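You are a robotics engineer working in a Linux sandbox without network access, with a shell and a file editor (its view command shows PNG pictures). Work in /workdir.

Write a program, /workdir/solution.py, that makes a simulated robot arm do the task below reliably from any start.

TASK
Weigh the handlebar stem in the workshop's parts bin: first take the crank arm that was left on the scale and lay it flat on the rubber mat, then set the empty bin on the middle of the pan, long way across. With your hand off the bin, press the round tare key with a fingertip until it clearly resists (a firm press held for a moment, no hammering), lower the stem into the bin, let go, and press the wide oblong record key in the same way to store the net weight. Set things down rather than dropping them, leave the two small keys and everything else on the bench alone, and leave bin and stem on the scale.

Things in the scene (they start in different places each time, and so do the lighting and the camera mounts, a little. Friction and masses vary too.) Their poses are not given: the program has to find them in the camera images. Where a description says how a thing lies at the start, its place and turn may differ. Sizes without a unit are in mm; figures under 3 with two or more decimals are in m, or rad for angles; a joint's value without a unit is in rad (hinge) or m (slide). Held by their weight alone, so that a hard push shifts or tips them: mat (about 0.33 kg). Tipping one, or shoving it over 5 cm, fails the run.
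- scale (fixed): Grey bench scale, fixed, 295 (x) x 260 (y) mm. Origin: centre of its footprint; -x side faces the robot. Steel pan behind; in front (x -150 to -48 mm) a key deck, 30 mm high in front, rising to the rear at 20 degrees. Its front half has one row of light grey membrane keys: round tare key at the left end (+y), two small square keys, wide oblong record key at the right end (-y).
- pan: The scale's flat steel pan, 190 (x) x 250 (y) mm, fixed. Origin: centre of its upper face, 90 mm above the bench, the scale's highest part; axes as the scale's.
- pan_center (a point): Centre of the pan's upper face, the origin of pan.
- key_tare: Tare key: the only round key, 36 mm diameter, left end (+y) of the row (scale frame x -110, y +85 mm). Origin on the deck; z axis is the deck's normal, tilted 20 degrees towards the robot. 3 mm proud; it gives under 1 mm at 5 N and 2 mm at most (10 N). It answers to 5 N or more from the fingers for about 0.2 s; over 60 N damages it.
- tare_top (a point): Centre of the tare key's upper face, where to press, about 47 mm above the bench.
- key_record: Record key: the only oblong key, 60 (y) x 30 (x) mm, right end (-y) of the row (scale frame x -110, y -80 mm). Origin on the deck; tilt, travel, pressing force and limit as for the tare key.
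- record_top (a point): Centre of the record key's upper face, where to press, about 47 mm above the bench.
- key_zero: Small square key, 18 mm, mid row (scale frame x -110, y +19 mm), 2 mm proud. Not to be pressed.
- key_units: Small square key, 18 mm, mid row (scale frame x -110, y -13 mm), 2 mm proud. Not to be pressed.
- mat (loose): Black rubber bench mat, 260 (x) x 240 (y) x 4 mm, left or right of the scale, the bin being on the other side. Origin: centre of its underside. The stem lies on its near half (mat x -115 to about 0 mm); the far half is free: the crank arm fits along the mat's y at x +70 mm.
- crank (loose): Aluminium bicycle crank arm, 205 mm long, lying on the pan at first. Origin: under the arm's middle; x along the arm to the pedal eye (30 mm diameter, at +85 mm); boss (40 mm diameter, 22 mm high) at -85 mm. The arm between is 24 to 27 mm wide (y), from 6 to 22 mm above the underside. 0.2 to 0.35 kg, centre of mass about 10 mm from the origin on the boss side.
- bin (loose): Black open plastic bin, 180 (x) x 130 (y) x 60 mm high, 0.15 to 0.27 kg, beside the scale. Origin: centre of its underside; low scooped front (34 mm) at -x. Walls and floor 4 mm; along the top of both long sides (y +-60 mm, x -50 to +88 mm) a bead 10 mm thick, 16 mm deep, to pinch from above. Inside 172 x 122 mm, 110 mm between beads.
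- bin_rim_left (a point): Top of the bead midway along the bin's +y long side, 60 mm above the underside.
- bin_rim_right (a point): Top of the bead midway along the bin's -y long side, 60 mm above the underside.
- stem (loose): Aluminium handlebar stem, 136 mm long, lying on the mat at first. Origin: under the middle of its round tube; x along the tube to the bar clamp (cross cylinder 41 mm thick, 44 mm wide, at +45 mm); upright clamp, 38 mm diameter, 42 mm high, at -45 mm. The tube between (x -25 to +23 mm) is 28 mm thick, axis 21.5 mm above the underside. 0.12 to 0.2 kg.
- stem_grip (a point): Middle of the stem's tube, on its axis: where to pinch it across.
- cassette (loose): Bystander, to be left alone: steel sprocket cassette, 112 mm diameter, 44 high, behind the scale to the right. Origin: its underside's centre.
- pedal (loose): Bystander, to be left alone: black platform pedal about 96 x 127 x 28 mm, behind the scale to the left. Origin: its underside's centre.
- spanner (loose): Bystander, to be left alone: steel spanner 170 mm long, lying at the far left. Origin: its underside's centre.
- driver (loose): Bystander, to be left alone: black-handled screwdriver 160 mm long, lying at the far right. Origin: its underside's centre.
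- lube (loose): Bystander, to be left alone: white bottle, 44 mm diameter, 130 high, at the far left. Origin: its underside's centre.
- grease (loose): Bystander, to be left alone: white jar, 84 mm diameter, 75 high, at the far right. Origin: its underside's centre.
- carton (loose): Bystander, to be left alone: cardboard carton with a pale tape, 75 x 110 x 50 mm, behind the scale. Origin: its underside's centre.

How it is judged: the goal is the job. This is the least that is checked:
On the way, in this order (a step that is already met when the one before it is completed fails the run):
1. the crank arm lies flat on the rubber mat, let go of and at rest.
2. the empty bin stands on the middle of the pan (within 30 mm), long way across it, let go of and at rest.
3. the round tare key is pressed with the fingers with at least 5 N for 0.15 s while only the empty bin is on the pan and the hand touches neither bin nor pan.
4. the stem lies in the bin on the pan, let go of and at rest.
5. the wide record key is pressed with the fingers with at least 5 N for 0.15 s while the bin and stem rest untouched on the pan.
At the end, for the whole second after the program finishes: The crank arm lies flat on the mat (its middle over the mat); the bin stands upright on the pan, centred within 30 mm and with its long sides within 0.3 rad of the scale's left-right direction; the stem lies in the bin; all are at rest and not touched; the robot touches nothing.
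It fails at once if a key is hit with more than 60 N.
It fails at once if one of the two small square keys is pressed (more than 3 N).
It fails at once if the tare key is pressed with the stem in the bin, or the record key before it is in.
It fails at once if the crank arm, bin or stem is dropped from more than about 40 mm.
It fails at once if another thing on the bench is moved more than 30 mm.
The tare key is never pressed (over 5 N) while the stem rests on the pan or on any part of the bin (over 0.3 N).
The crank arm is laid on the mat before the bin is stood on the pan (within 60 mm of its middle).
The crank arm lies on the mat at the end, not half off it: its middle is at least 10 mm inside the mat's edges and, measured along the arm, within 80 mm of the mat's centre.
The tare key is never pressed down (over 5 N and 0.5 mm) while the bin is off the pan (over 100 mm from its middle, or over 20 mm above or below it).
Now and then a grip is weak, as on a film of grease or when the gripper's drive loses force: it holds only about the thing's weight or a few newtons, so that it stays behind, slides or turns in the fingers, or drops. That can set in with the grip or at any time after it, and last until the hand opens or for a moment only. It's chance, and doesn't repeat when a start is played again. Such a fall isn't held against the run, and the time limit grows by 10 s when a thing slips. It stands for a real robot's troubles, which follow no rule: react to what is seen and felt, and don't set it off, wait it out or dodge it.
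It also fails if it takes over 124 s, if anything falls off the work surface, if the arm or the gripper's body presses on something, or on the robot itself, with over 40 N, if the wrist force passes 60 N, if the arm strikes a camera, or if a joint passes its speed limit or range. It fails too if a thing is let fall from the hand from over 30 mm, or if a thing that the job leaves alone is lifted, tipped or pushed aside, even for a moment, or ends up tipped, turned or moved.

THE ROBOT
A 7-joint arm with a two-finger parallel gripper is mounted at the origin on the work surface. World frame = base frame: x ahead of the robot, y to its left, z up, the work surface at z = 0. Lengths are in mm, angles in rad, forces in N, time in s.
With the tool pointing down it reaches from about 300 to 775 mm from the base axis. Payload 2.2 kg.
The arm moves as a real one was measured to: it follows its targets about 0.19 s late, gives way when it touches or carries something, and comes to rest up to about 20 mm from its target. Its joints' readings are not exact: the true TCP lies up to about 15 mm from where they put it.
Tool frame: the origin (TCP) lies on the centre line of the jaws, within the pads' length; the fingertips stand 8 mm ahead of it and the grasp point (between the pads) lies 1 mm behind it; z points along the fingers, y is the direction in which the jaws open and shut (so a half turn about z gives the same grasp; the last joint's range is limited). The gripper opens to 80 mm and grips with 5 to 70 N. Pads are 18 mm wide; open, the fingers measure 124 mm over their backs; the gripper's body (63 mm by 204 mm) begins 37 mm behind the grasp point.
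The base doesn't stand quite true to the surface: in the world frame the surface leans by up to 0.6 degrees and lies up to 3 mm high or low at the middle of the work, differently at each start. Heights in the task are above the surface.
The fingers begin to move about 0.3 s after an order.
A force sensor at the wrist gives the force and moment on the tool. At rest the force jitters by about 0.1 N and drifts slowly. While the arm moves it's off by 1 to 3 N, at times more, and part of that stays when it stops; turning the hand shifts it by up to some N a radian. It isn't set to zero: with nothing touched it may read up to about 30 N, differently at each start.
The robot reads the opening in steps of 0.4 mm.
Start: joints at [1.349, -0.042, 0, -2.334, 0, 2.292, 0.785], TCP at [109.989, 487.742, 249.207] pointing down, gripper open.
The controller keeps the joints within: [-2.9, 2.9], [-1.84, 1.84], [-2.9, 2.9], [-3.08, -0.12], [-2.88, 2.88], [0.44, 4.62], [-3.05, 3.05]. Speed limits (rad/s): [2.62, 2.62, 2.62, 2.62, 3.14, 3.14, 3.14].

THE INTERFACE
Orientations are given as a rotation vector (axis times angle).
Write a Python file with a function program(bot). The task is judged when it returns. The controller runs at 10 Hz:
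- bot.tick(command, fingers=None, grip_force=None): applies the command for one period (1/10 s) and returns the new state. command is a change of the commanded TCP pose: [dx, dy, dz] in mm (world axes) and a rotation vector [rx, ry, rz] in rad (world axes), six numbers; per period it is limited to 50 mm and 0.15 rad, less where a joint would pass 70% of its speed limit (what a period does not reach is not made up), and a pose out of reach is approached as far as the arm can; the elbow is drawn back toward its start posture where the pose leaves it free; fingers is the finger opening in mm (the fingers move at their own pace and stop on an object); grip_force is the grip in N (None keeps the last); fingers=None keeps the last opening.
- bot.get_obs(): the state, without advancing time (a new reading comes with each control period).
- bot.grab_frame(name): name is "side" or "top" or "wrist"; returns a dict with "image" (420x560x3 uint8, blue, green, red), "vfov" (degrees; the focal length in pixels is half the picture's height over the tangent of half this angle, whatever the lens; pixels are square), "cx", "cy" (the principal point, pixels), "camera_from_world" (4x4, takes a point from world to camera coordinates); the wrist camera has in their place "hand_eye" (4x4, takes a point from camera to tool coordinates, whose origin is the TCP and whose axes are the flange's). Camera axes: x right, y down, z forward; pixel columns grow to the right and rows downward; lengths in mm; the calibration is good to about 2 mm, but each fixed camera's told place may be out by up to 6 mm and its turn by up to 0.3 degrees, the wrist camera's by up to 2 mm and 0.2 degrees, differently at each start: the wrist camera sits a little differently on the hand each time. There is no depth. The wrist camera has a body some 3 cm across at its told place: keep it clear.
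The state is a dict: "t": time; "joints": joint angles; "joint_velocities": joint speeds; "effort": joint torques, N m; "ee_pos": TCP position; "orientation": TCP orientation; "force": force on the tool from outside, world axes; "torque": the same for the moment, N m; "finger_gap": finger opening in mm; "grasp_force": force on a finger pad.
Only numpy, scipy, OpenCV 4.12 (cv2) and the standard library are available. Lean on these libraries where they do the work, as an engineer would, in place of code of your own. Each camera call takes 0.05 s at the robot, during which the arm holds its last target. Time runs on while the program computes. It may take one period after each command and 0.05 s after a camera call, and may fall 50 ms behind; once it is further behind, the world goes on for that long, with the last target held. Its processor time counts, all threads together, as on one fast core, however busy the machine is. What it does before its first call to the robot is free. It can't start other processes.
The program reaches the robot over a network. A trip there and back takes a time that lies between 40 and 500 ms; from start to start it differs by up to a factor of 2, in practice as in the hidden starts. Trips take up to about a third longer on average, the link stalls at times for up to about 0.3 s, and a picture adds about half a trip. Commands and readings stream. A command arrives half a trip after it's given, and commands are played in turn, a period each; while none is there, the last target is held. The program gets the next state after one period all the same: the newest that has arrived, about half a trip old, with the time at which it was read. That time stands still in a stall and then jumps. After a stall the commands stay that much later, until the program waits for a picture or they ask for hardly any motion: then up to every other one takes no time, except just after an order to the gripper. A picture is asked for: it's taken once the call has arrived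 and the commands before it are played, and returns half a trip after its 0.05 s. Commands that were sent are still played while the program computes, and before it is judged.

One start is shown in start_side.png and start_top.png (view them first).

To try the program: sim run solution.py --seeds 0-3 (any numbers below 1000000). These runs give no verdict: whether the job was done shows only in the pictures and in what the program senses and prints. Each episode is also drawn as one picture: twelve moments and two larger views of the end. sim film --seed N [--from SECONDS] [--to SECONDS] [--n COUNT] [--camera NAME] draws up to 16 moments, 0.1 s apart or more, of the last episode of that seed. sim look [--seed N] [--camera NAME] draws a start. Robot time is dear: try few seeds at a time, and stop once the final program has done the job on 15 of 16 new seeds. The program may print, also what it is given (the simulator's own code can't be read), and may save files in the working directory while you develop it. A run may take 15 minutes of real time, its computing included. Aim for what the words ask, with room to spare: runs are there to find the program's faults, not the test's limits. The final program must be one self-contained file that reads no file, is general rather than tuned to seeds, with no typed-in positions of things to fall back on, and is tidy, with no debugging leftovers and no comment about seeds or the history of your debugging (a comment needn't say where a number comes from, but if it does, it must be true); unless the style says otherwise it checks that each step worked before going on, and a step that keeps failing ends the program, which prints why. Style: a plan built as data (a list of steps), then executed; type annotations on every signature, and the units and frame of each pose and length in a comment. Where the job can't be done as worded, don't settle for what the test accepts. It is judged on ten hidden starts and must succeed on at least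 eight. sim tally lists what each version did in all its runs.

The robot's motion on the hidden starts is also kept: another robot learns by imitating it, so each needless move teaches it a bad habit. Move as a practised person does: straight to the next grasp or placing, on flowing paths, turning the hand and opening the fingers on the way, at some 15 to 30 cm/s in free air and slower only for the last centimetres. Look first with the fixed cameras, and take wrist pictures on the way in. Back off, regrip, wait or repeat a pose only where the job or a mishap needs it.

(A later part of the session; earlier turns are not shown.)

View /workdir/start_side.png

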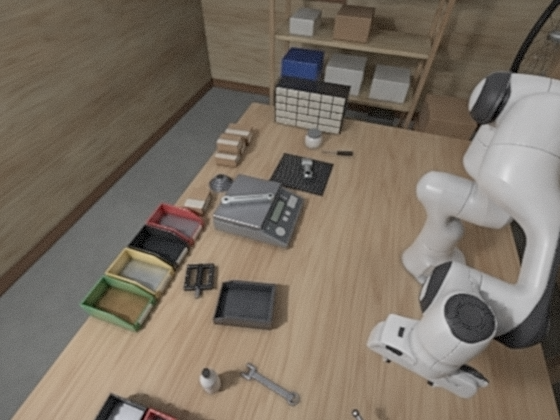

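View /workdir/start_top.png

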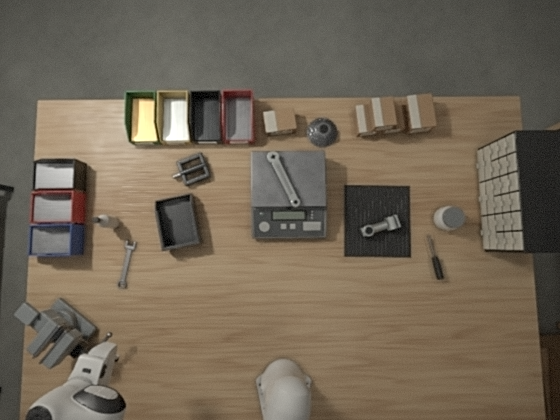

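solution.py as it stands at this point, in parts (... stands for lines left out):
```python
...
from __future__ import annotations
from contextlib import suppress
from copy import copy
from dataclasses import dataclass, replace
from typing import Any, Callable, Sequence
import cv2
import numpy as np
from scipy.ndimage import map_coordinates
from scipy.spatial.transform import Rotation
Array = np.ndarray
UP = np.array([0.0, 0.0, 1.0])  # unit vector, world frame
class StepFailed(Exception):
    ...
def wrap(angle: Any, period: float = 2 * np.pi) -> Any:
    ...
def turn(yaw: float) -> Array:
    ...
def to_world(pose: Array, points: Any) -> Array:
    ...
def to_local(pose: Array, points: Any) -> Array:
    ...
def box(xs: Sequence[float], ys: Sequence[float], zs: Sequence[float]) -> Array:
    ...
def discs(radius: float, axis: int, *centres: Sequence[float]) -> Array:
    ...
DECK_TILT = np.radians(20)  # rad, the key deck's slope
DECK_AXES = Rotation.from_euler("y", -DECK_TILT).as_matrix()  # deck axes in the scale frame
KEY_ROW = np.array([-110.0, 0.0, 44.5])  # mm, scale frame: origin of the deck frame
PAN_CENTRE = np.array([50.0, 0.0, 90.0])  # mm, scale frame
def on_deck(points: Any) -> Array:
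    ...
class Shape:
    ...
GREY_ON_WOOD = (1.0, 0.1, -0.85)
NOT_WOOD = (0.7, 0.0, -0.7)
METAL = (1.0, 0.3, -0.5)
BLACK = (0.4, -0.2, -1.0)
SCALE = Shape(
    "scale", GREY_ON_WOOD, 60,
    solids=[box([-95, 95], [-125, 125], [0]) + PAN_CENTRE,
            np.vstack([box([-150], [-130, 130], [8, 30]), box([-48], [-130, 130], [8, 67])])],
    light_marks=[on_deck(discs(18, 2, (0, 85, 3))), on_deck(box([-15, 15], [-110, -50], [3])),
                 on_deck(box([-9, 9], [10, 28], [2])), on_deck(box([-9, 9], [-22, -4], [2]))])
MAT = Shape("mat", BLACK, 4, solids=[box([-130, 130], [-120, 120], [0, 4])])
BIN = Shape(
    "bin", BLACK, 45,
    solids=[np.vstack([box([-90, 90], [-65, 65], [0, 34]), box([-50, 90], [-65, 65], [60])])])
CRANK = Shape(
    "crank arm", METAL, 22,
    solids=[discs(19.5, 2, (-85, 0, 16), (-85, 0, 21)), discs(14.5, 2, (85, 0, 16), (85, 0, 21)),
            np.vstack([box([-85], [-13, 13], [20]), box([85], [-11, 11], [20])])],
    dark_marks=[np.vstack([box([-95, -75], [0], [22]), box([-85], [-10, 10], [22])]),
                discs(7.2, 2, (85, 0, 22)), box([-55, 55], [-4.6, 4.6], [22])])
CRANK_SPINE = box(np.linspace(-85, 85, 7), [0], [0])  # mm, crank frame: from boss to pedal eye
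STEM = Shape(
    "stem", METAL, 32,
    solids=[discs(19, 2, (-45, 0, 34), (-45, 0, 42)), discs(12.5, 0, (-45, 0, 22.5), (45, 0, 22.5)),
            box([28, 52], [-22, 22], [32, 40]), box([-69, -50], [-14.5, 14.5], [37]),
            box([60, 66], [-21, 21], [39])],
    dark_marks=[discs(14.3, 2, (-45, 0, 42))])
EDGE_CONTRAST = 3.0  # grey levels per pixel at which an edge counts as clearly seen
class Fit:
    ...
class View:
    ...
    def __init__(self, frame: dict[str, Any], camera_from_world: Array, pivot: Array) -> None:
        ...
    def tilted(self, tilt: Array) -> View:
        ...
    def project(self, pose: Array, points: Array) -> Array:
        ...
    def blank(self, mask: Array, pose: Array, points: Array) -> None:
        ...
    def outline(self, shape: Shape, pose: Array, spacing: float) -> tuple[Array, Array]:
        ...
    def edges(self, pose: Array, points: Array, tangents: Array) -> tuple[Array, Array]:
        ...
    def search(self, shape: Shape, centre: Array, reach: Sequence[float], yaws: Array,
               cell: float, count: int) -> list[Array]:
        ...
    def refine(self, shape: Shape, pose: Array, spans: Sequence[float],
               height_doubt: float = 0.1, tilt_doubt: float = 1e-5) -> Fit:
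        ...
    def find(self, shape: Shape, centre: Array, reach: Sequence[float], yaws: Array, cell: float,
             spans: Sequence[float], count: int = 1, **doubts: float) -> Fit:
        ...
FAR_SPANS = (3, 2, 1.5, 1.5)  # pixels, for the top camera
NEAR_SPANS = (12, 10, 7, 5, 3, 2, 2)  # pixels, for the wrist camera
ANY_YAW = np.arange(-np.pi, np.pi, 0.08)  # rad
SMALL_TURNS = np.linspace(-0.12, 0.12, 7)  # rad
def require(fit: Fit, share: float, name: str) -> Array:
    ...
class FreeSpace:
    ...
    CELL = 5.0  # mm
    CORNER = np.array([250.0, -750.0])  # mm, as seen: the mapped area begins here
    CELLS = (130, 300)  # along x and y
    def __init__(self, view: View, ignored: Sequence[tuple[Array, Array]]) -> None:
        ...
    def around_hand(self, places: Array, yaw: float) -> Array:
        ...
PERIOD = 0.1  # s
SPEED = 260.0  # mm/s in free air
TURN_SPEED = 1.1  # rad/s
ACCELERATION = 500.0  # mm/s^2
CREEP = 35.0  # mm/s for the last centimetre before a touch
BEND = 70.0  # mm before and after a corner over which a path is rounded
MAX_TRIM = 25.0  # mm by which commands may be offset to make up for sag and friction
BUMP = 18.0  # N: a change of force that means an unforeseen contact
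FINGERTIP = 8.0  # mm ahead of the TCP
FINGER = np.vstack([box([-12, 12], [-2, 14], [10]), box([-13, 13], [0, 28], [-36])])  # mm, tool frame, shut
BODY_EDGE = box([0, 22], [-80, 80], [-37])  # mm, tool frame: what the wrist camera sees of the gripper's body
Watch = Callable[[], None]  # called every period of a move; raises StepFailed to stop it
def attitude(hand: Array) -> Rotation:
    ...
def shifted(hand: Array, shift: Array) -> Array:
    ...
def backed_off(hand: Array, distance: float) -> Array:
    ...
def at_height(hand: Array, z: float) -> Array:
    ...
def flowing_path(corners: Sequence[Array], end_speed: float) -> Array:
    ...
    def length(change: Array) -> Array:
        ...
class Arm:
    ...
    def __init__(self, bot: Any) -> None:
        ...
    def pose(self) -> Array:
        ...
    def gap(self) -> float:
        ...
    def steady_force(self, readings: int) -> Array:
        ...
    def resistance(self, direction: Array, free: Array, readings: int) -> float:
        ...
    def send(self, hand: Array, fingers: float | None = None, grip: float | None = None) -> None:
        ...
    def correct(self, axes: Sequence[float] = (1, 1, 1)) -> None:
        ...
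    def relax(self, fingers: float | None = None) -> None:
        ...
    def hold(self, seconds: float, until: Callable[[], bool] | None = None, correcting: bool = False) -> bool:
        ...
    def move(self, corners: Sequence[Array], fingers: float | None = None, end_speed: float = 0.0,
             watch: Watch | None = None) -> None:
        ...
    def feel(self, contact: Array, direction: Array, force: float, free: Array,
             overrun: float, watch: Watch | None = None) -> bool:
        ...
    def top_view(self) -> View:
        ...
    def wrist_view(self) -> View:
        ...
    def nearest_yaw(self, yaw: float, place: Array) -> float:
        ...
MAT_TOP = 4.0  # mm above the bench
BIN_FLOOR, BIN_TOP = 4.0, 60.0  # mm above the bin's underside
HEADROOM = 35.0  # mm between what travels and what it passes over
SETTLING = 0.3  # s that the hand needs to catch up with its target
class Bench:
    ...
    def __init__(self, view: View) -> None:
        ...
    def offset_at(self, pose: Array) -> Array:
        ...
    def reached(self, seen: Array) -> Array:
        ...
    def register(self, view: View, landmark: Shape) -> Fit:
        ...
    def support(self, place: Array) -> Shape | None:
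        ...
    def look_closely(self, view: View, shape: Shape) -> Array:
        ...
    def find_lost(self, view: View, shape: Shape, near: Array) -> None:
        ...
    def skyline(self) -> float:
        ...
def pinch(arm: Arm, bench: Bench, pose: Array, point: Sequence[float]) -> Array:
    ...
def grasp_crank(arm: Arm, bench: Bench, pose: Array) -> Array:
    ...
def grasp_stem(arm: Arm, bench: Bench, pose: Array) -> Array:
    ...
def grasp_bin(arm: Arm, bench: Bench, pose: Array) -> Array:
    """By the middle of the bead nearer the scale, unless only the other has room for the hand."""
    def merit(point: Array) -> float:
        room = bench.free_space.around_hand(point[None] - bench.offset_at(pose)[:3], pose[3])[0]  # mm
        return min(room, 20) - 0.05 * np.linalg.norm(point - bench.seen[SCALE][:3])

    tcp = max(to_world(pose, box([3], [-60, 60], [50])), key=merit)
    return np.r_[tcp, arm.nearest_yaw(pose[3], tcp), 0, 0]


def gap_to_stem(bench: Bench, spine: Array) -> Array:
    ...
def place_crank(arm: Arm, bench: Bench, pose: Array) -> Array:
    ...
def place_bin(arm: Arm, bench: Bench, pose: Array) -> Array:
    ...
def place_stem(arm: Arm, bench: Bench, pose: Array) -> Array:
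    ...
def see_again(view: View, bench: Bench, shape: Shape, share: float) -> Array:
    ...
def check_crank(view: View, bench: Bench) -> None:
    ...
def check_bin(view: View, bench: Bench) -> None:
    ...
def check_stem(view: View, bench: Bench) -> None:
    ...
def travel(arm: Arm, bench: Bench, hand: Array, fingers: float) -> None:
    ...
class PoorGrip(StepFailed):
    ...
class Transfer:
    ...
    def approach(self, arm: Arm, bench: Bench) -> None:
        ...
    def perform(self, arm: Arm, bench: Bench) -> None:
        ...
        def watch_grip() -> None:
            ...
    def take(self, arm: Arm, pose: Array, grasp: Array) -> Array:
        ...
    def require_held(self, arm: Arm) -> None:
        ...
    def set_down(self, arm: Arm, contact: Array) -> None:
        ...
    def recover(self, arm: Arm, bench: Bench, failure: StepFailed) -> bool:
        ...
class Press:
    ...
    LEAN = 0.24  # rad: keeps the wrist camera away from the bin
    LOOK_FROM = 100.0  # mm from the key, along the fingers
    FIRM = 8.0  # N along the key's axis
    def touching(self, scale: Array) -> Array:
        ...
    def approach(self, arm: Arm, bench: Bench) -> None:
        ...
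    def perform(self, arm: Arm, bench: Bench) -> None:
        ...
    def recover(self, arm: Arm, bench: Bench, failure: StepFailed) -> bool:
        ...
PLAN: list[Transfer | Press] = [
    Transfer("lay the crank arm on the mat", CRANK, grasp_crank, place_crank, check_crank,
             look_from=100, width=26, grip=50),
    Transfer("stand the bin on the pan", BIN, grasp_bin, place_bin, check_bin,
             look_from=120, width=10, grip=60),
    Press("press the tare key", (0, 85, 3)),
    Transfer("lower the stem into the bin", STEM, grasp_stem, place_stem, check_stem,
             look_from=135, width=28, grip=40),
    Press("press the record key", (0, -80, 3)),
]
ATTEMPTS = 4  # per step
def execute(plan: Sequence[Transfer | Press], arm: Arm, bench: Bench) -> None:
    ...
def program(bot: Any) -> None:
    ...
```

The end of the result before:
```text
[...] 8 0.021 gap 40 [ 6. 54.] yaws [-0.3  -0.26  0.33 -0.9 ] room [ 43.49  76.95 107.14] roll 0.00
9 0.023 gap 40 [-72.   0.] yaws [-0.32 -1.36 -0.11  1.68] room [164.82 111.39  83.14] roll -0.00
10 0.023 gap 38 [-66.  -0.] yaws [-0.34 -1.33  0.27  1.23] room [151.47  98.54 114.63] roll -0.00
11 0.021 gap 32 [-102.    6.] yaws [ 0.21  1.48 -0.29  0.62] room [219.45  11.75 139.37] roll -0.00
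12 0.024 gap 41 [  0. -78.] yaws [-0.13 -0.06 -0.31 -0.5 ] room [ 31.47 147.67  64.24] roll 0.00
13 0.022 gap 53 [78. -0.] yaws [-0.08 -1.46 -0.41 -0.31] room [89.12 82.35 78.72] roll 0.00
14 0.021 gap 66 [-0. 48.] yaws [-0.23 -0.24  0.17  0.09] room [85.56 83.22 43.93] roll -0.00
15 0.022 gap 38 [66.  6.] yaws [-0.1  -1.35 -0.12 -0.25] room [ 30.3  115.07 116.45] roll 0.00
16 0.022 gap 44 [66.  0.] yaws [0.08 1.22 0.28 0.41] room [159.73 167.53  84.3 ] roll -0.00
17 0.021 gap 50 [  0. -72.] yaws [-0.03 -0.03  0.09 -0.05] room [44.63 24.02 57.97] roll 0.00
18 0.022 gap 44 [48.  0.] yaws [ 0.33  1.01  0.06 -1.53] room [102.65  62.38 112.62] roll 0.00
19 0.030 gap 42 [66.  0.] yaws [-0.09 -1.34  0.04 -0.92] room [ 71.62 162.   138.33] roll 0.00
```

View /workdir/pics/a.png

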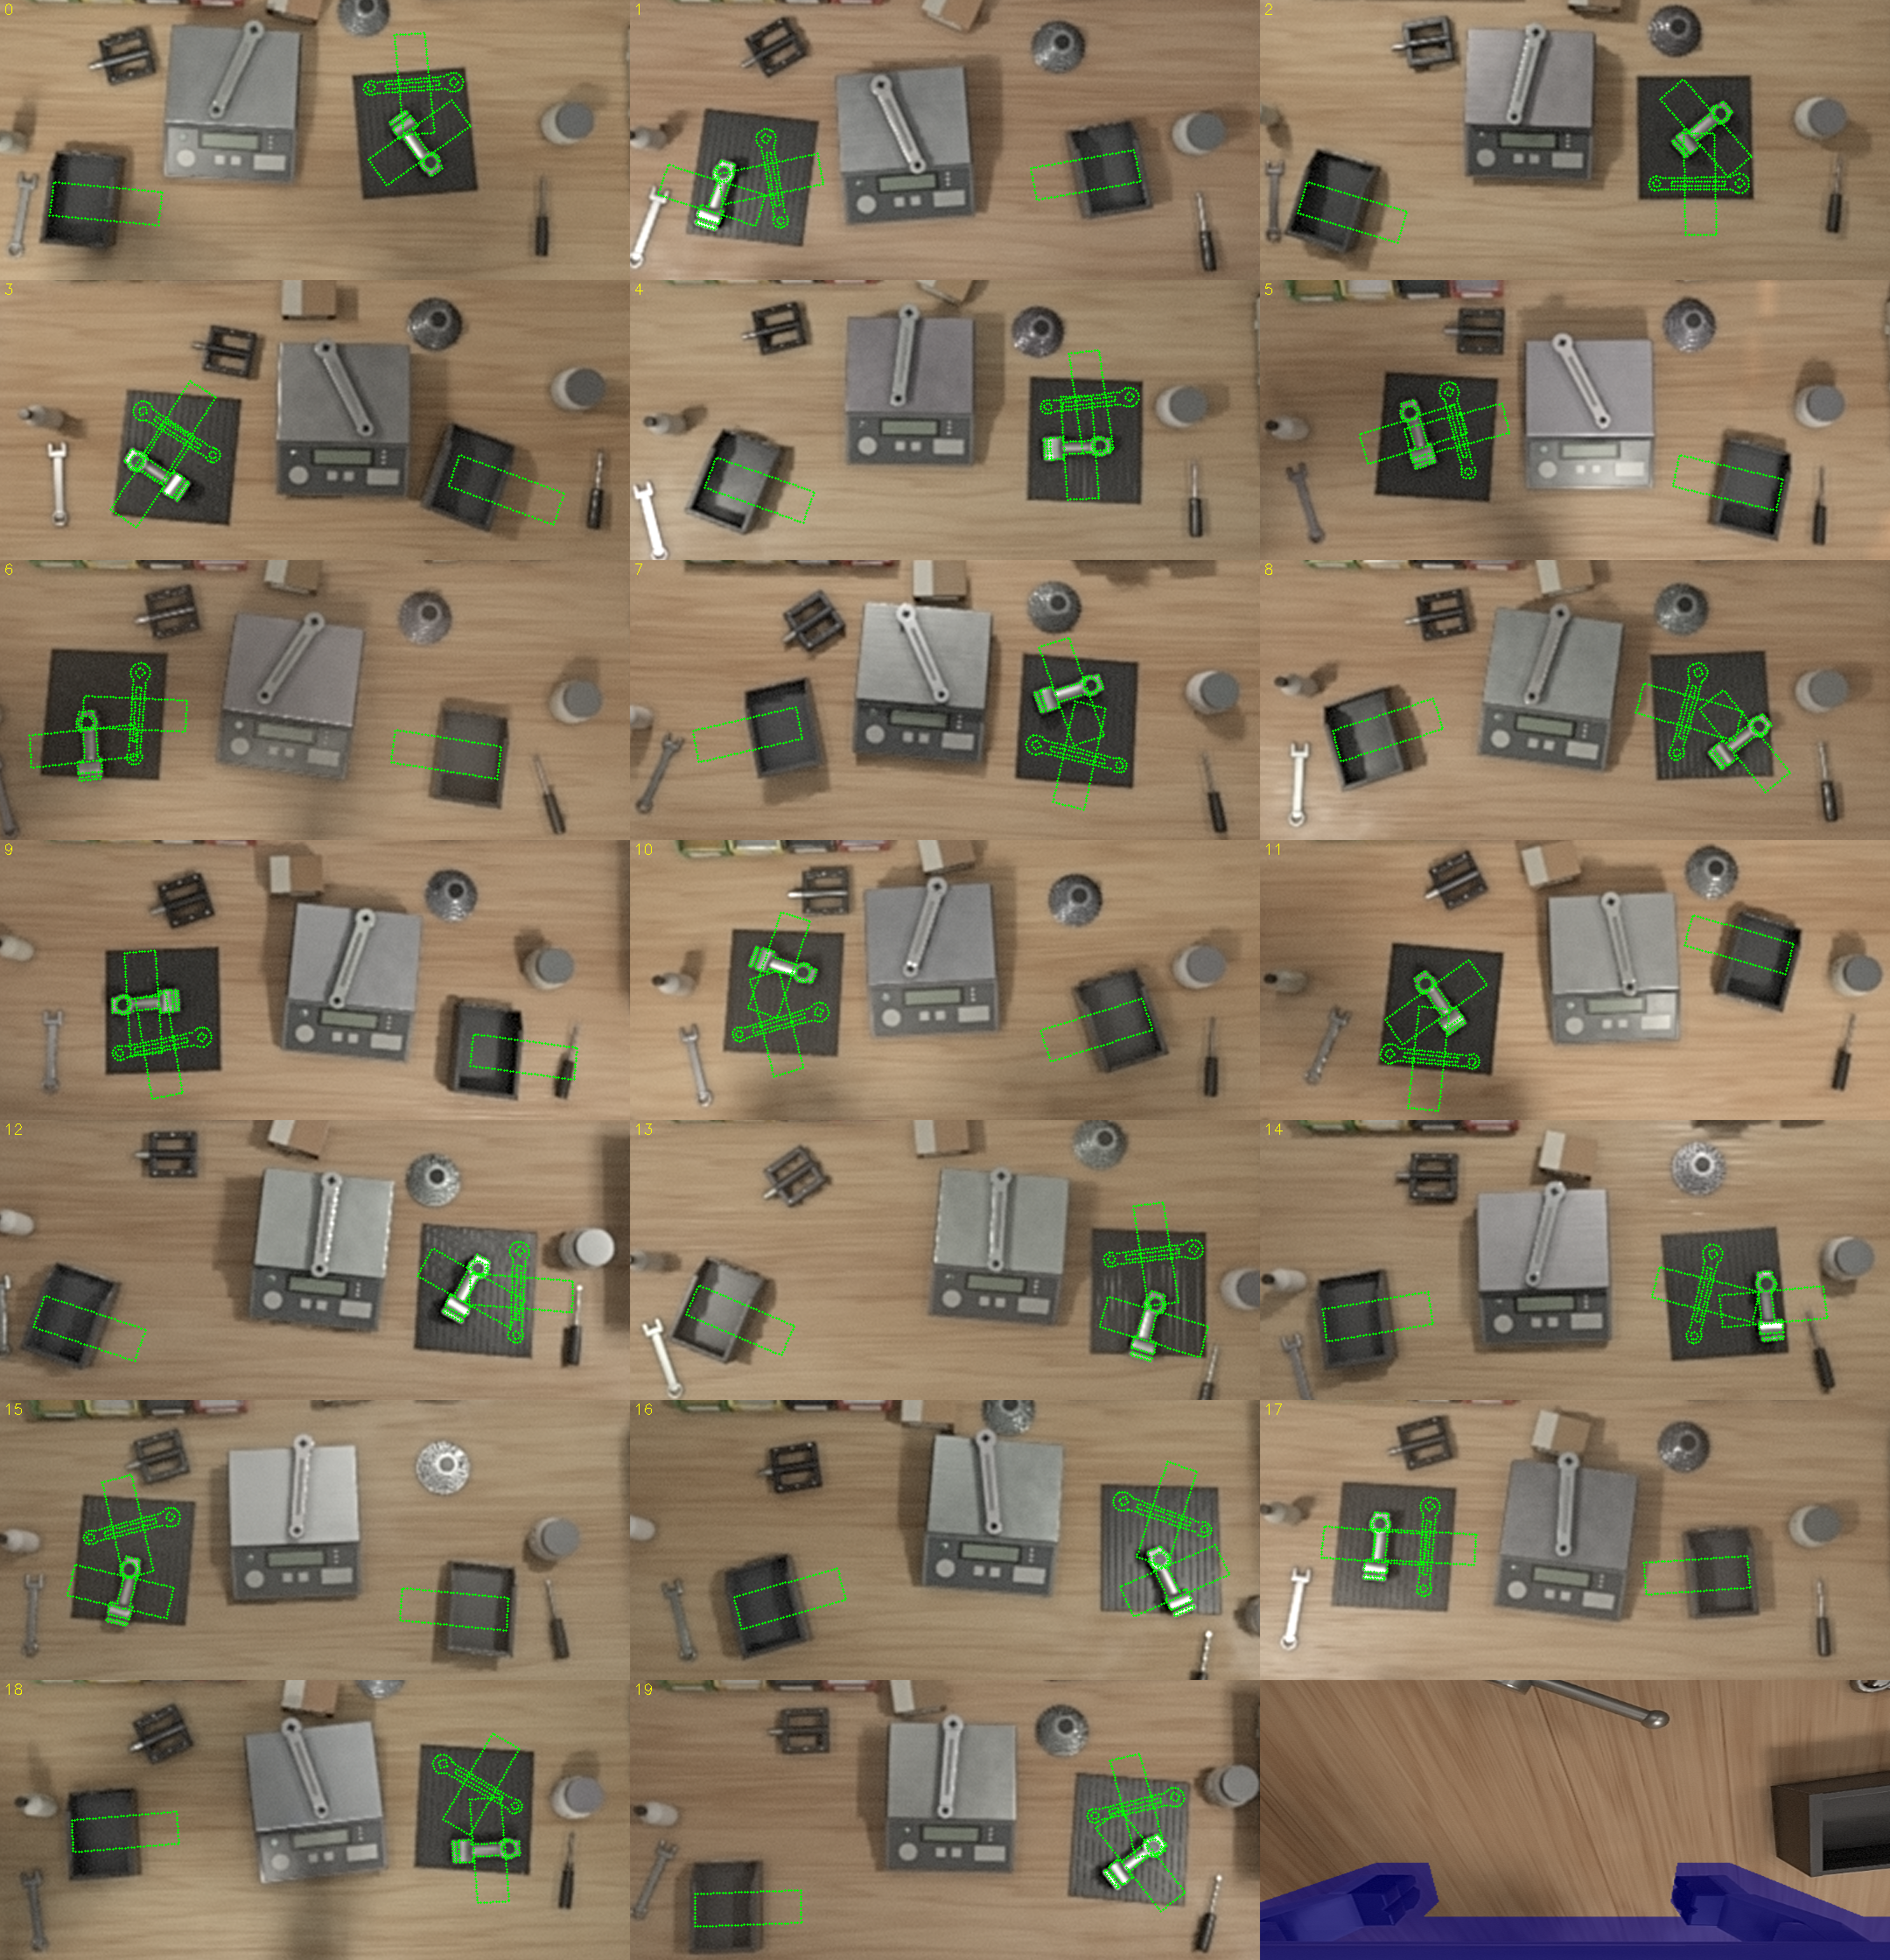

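```bash
cd /workdir; python3 - <<'E'
s=open('solution.py').read()
s=s.replace("np.linalg.norm(point - bench.seen[SCALE][:3])","np.linalg.norm(point[:2] - arm.target[:2])").replace("By the middle of the bead nearer the scale,","By the middle of the nearer bead,")
open('solution.py','w').write(s)
E
cat > inject.py <<'E'
exec(open('/workdir/harness.py').read())
run=program
class Bad(Bot):
    start=None;n=0
    def __init__(s,b):
        super().__init__(b);r=np.random.default_rng(int(abs(b.get_obs()['force'][0])*1000))
        s.todo={50:r.uniform(60,300),60:r.uniform(60,300),40:r.uniform(60,300)};print(s.todo)
    def tick(s,c,fingers=None,grip_force=None):
        if fingers is not None: s.start=None
        if grip_force in s.todo: s.start=s.cmd.copy();s.g=grip_force
        if s.start is not None and np.linalg.norm((s.cmd-s.start)[:2])>s.todo[s.g]-60:
            del s.todo[s.g];s.start=None
            if s.g==60: grip_force=5
            else: fingers=32;s.n=4
        if s.n:
            s.n-=1
            if s.n==0: fingers=0
        return super().tick(c,fingers,grip_force)
def program(bot): run(bot,Bad)
E
sim run inject.py --seeds 5-7
```

```text
seed 5: ran (73.83 s, 1.46 s of it while the program computed)
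  peaks (forces smoothed over 0.04 s; joint_speed as a share of its limit): {'wrist_N': 25.58, 'joint_speed': 0.48}
  printed:
    {50: 80.85814072738924, 60: 231.56929986061363, 40: 206.62412813619503}
    6.5   take err [ 1.6  -0.55 -0.16] gap 25.5 F 50 lag 3.7 [-0.14  0.    0.  ]
    Could not lay the crank arm on the mat: the crank arm slipped out of the fingers.
    13.0 wrist scale [605.3   22.06   4.37  -0.03] 0.45
    15.0   take err [ 0.39  0.72 -0.77] gap 25.5 F 50 lag 3.9 [-0.41  0.    0.  ]
    18.6   feel True [ 2.52 -1.05 -2.88] 1.4s
    25.7   take err [ 2.58  0.99 -1.04] gap 9.2 F 60 lag 3.6 [-0.38  0.    0.  ]
    29.1   feel True [-1.79  1.92 -3.32] 1.1s
    34.2   feel True [0.93 0.34 1.7 ] 1.0s
    37.8 wrist stem [ 490.21 -321.92    4.61    1.6 ] 0.54
    40.0   take err [ 2.97 -1.27 -0.84] gap 27.3 F 40 lag 3.7 [-1.54  0.    0.  ]
    Could not lower the stem into the bin: the stem slipped out of the fingers.
    45.3 top stem [597.8  -89.12  90.     3.02] 0.33
    47.8 wrist stem [ 530.8  -272.15    3.61   -2.01] 0.50
    50.0   take err [1.71 0.11 1.76] gap 27.3 F 40 lag 3.9 [-2.01  0.    0.  ]
    53.5   feel True [-0.99 -3.09  1.65] 0.9s
    56.7 top bin [665.22  33.73  90.     1.56] 0.50
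    Could not lower the stem into the bin: the bin is not square on the middle of the pan.
    58.6 top bin [668.39  34.37  90.     1.54] 0.46
    Could not lower the stem into the bin: the hand met something on its way.
    62.4   feel True [  5.27  -0.01 159.54] 0.0s
    63.8   feel True [  5.84   0.59 158.75] 1.3s
    68.5 top stem [703.24  32.5    2.    -1.61] 0.53
    68.6 top bin [685.24  39.17  90.     1.55] 0.36
    71.3 wrist stem [697.74  30.36  94.74  -1.63] 0.52
    Could not lower the stem into the bin: the hand met something on its way.
    Stopped: that step failed 4 times.
    log r9555 sc58 ma97 bi76 cr80 st57 sc59 cr81 cr70 cr79 cr79 sc45 cr88 cr84 bi69 bi60 sc59 ma85 st54 st68 st33 bi62 st68 ma79 st50 bi50 st65 st67 bi46 sc85 st58 st53 st58 bi36 sc66 st52
seed 6: ran (34.21 s, 0.93 s of it while the program computed)
  peaks (forces smoothed over 0.04 s; joint_speed as a share of its limit): {'wrist_N': 27.1, 'joint_speed': 0.67}
  printed:
    {50: 107.22988186436268, 60: 201.5393373494365, 40: 214.27915001365753}
    7.2   take err [ 2.44 -0.58 -0.57] gap 25.5 F 50 lag 4.9 [-0.59  0.    0.  ]
    Could not lay the crank arm on the mat: the crank arm slipped out of the fingers.
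    11.7 top crank arm [625.39 185.92   2.     2.68] 0.49
    11.8 top crank arm [533.7   27.01  90.     1.46] 0.30
    11.8 top crank arm [625.51 185.87   2.     2.68] 0.49
    14.6 wrist crank arm [626.96 201.18  10.47   5.74] 0.33
    Could not lay the crank arm on the mat: the crank arm is not seen where it should be.
    17.5 top crank arm [625.37 185.85   2.     2.68] 0.49
    17.6 top crank arm [528.92 -14.73  90.     1.47] 0.31
    17.6 top crank arm [625.5  185.81   2.     2.68] 0.49
    20.5 wrist crank arm [634.2  199.81  10.29   5.75] 0.41
    23.6   take err [-3.4  -0.28  1.97] gap 15.9 F 40 lag 5.4 [-0.53  0.   -0.45]
    Could not lay the crank arm on the mat: the crank arm slipped out of the fingers.
    26.9 top crank arm [614.4  177.23   2.     2.7 ] 0.48
    26.9 top crank arm [533.66  26.84  90.     1.46] 0.29
    26.9 top crank arm [614.8  177.04   2.     2.7 ] 0.49
    29.7 wrist crank arm [631.43 185.17   9.25   2.67] 0.48
    Could not lay the crank arm on the mat: the hand did not get down to the crank arm.
    Stopped: that step failed 4 times.
    log r6054 sc56 ma93 bi91 cr82 st64 sc67 cr86 cr49 cr30 cr49 cr33 cr49 cr31 cr49 cr41 cr48 cr29 cr49 cr48
seed 7: ran (68.35 s, 0.77 s of it while the program computed)
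  peaks (forces smoothed over 0.04 s; joint_speed as a share of its limit): {'wrist_N': 19.27, 'joint_speed': 0.56}
  printed:
    {50: 82.72561210648956, 60: 96.21292286768703, 40: 71.35758638103603}
    6.7   take err [ 1.68 -0.25  0.09] gap 25.5 F 50 lag 4.4 [0.42 0.   0.  ]
    Could not lay the crank arm on the mat: the crank arm slipped out of the fingers.
    15.1   take err [-0.84 -0.09 -1.  ] gap 25.5 F 50 lag 4.6 [0.88 0.   0.  ]
    18.0   feel True [ 1.16 -0.55  7.46] 1.0s
    25.1   take err [ 1.24  0.11 -1.21] gap 9.6 F 60 lag 4.4 [0.24 0.   0.  ]
    Could not stand the bin on the pan: the grip on the bin gave way.
    28.0   feel True [ -3.11   0.86 -22.88] 2.6s
    32.7   take err [-0.67 -0.2   2.57] gap 9.6 F 60 lag 4.6 [0.23 0.   0.  ]
    36.1   feel True [-2.6   2.18  2.14] 1.1s
    41.7   feel True [ 0.95 -0.25  0.59] 1.1s
    47.4   take err [ 2.56 -1.15 -0.41] gap 27.3 F 40 lag 4.4 [-1.25  0.    0.  ]
    Could not lower the stem into the bin: the stem slipped out of the fingers.
    52.1 top stem [603.46 126.27  90.     3.07] 0.46
    54.6 wrist stem [ 688.61 -176.67    7.31    1.43] 0.45
    57.0   take err [ 1.83  3.38 12.39] gap 22.3 F 33 lag 4.8 [-1.71  0.    0.52]
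    59.7   feel True [-9.94 -3.77  8.69] 0.5s
    59.9   feel True [-6.32 -3.76  8.47] 0.1s
    63.1 top stem [614.19  14.1   94.     1.47] 0.49
    65.5   feel True [ 2.09  0.88 -0.84] 1.2s
    The stem is weighed.
    log r7649 sc68 ma97 bi89 cr89 st75 sc73 cr77 cr71 cr80 cr80 sc71 cr74 cr87 bi86 bi86 bi74 sc67 ma88 st68 st56 st46 bi76 st63 st45 bi69 st49 sc69
seed 5 drawn, picture: /workdir/pics/film_30_5.png
seed 6 drawn, picture: /workdir/pics/film_30_6.png
seed 7 drawn, picture: /workdir/pics/film_30_7.png
3 run
```

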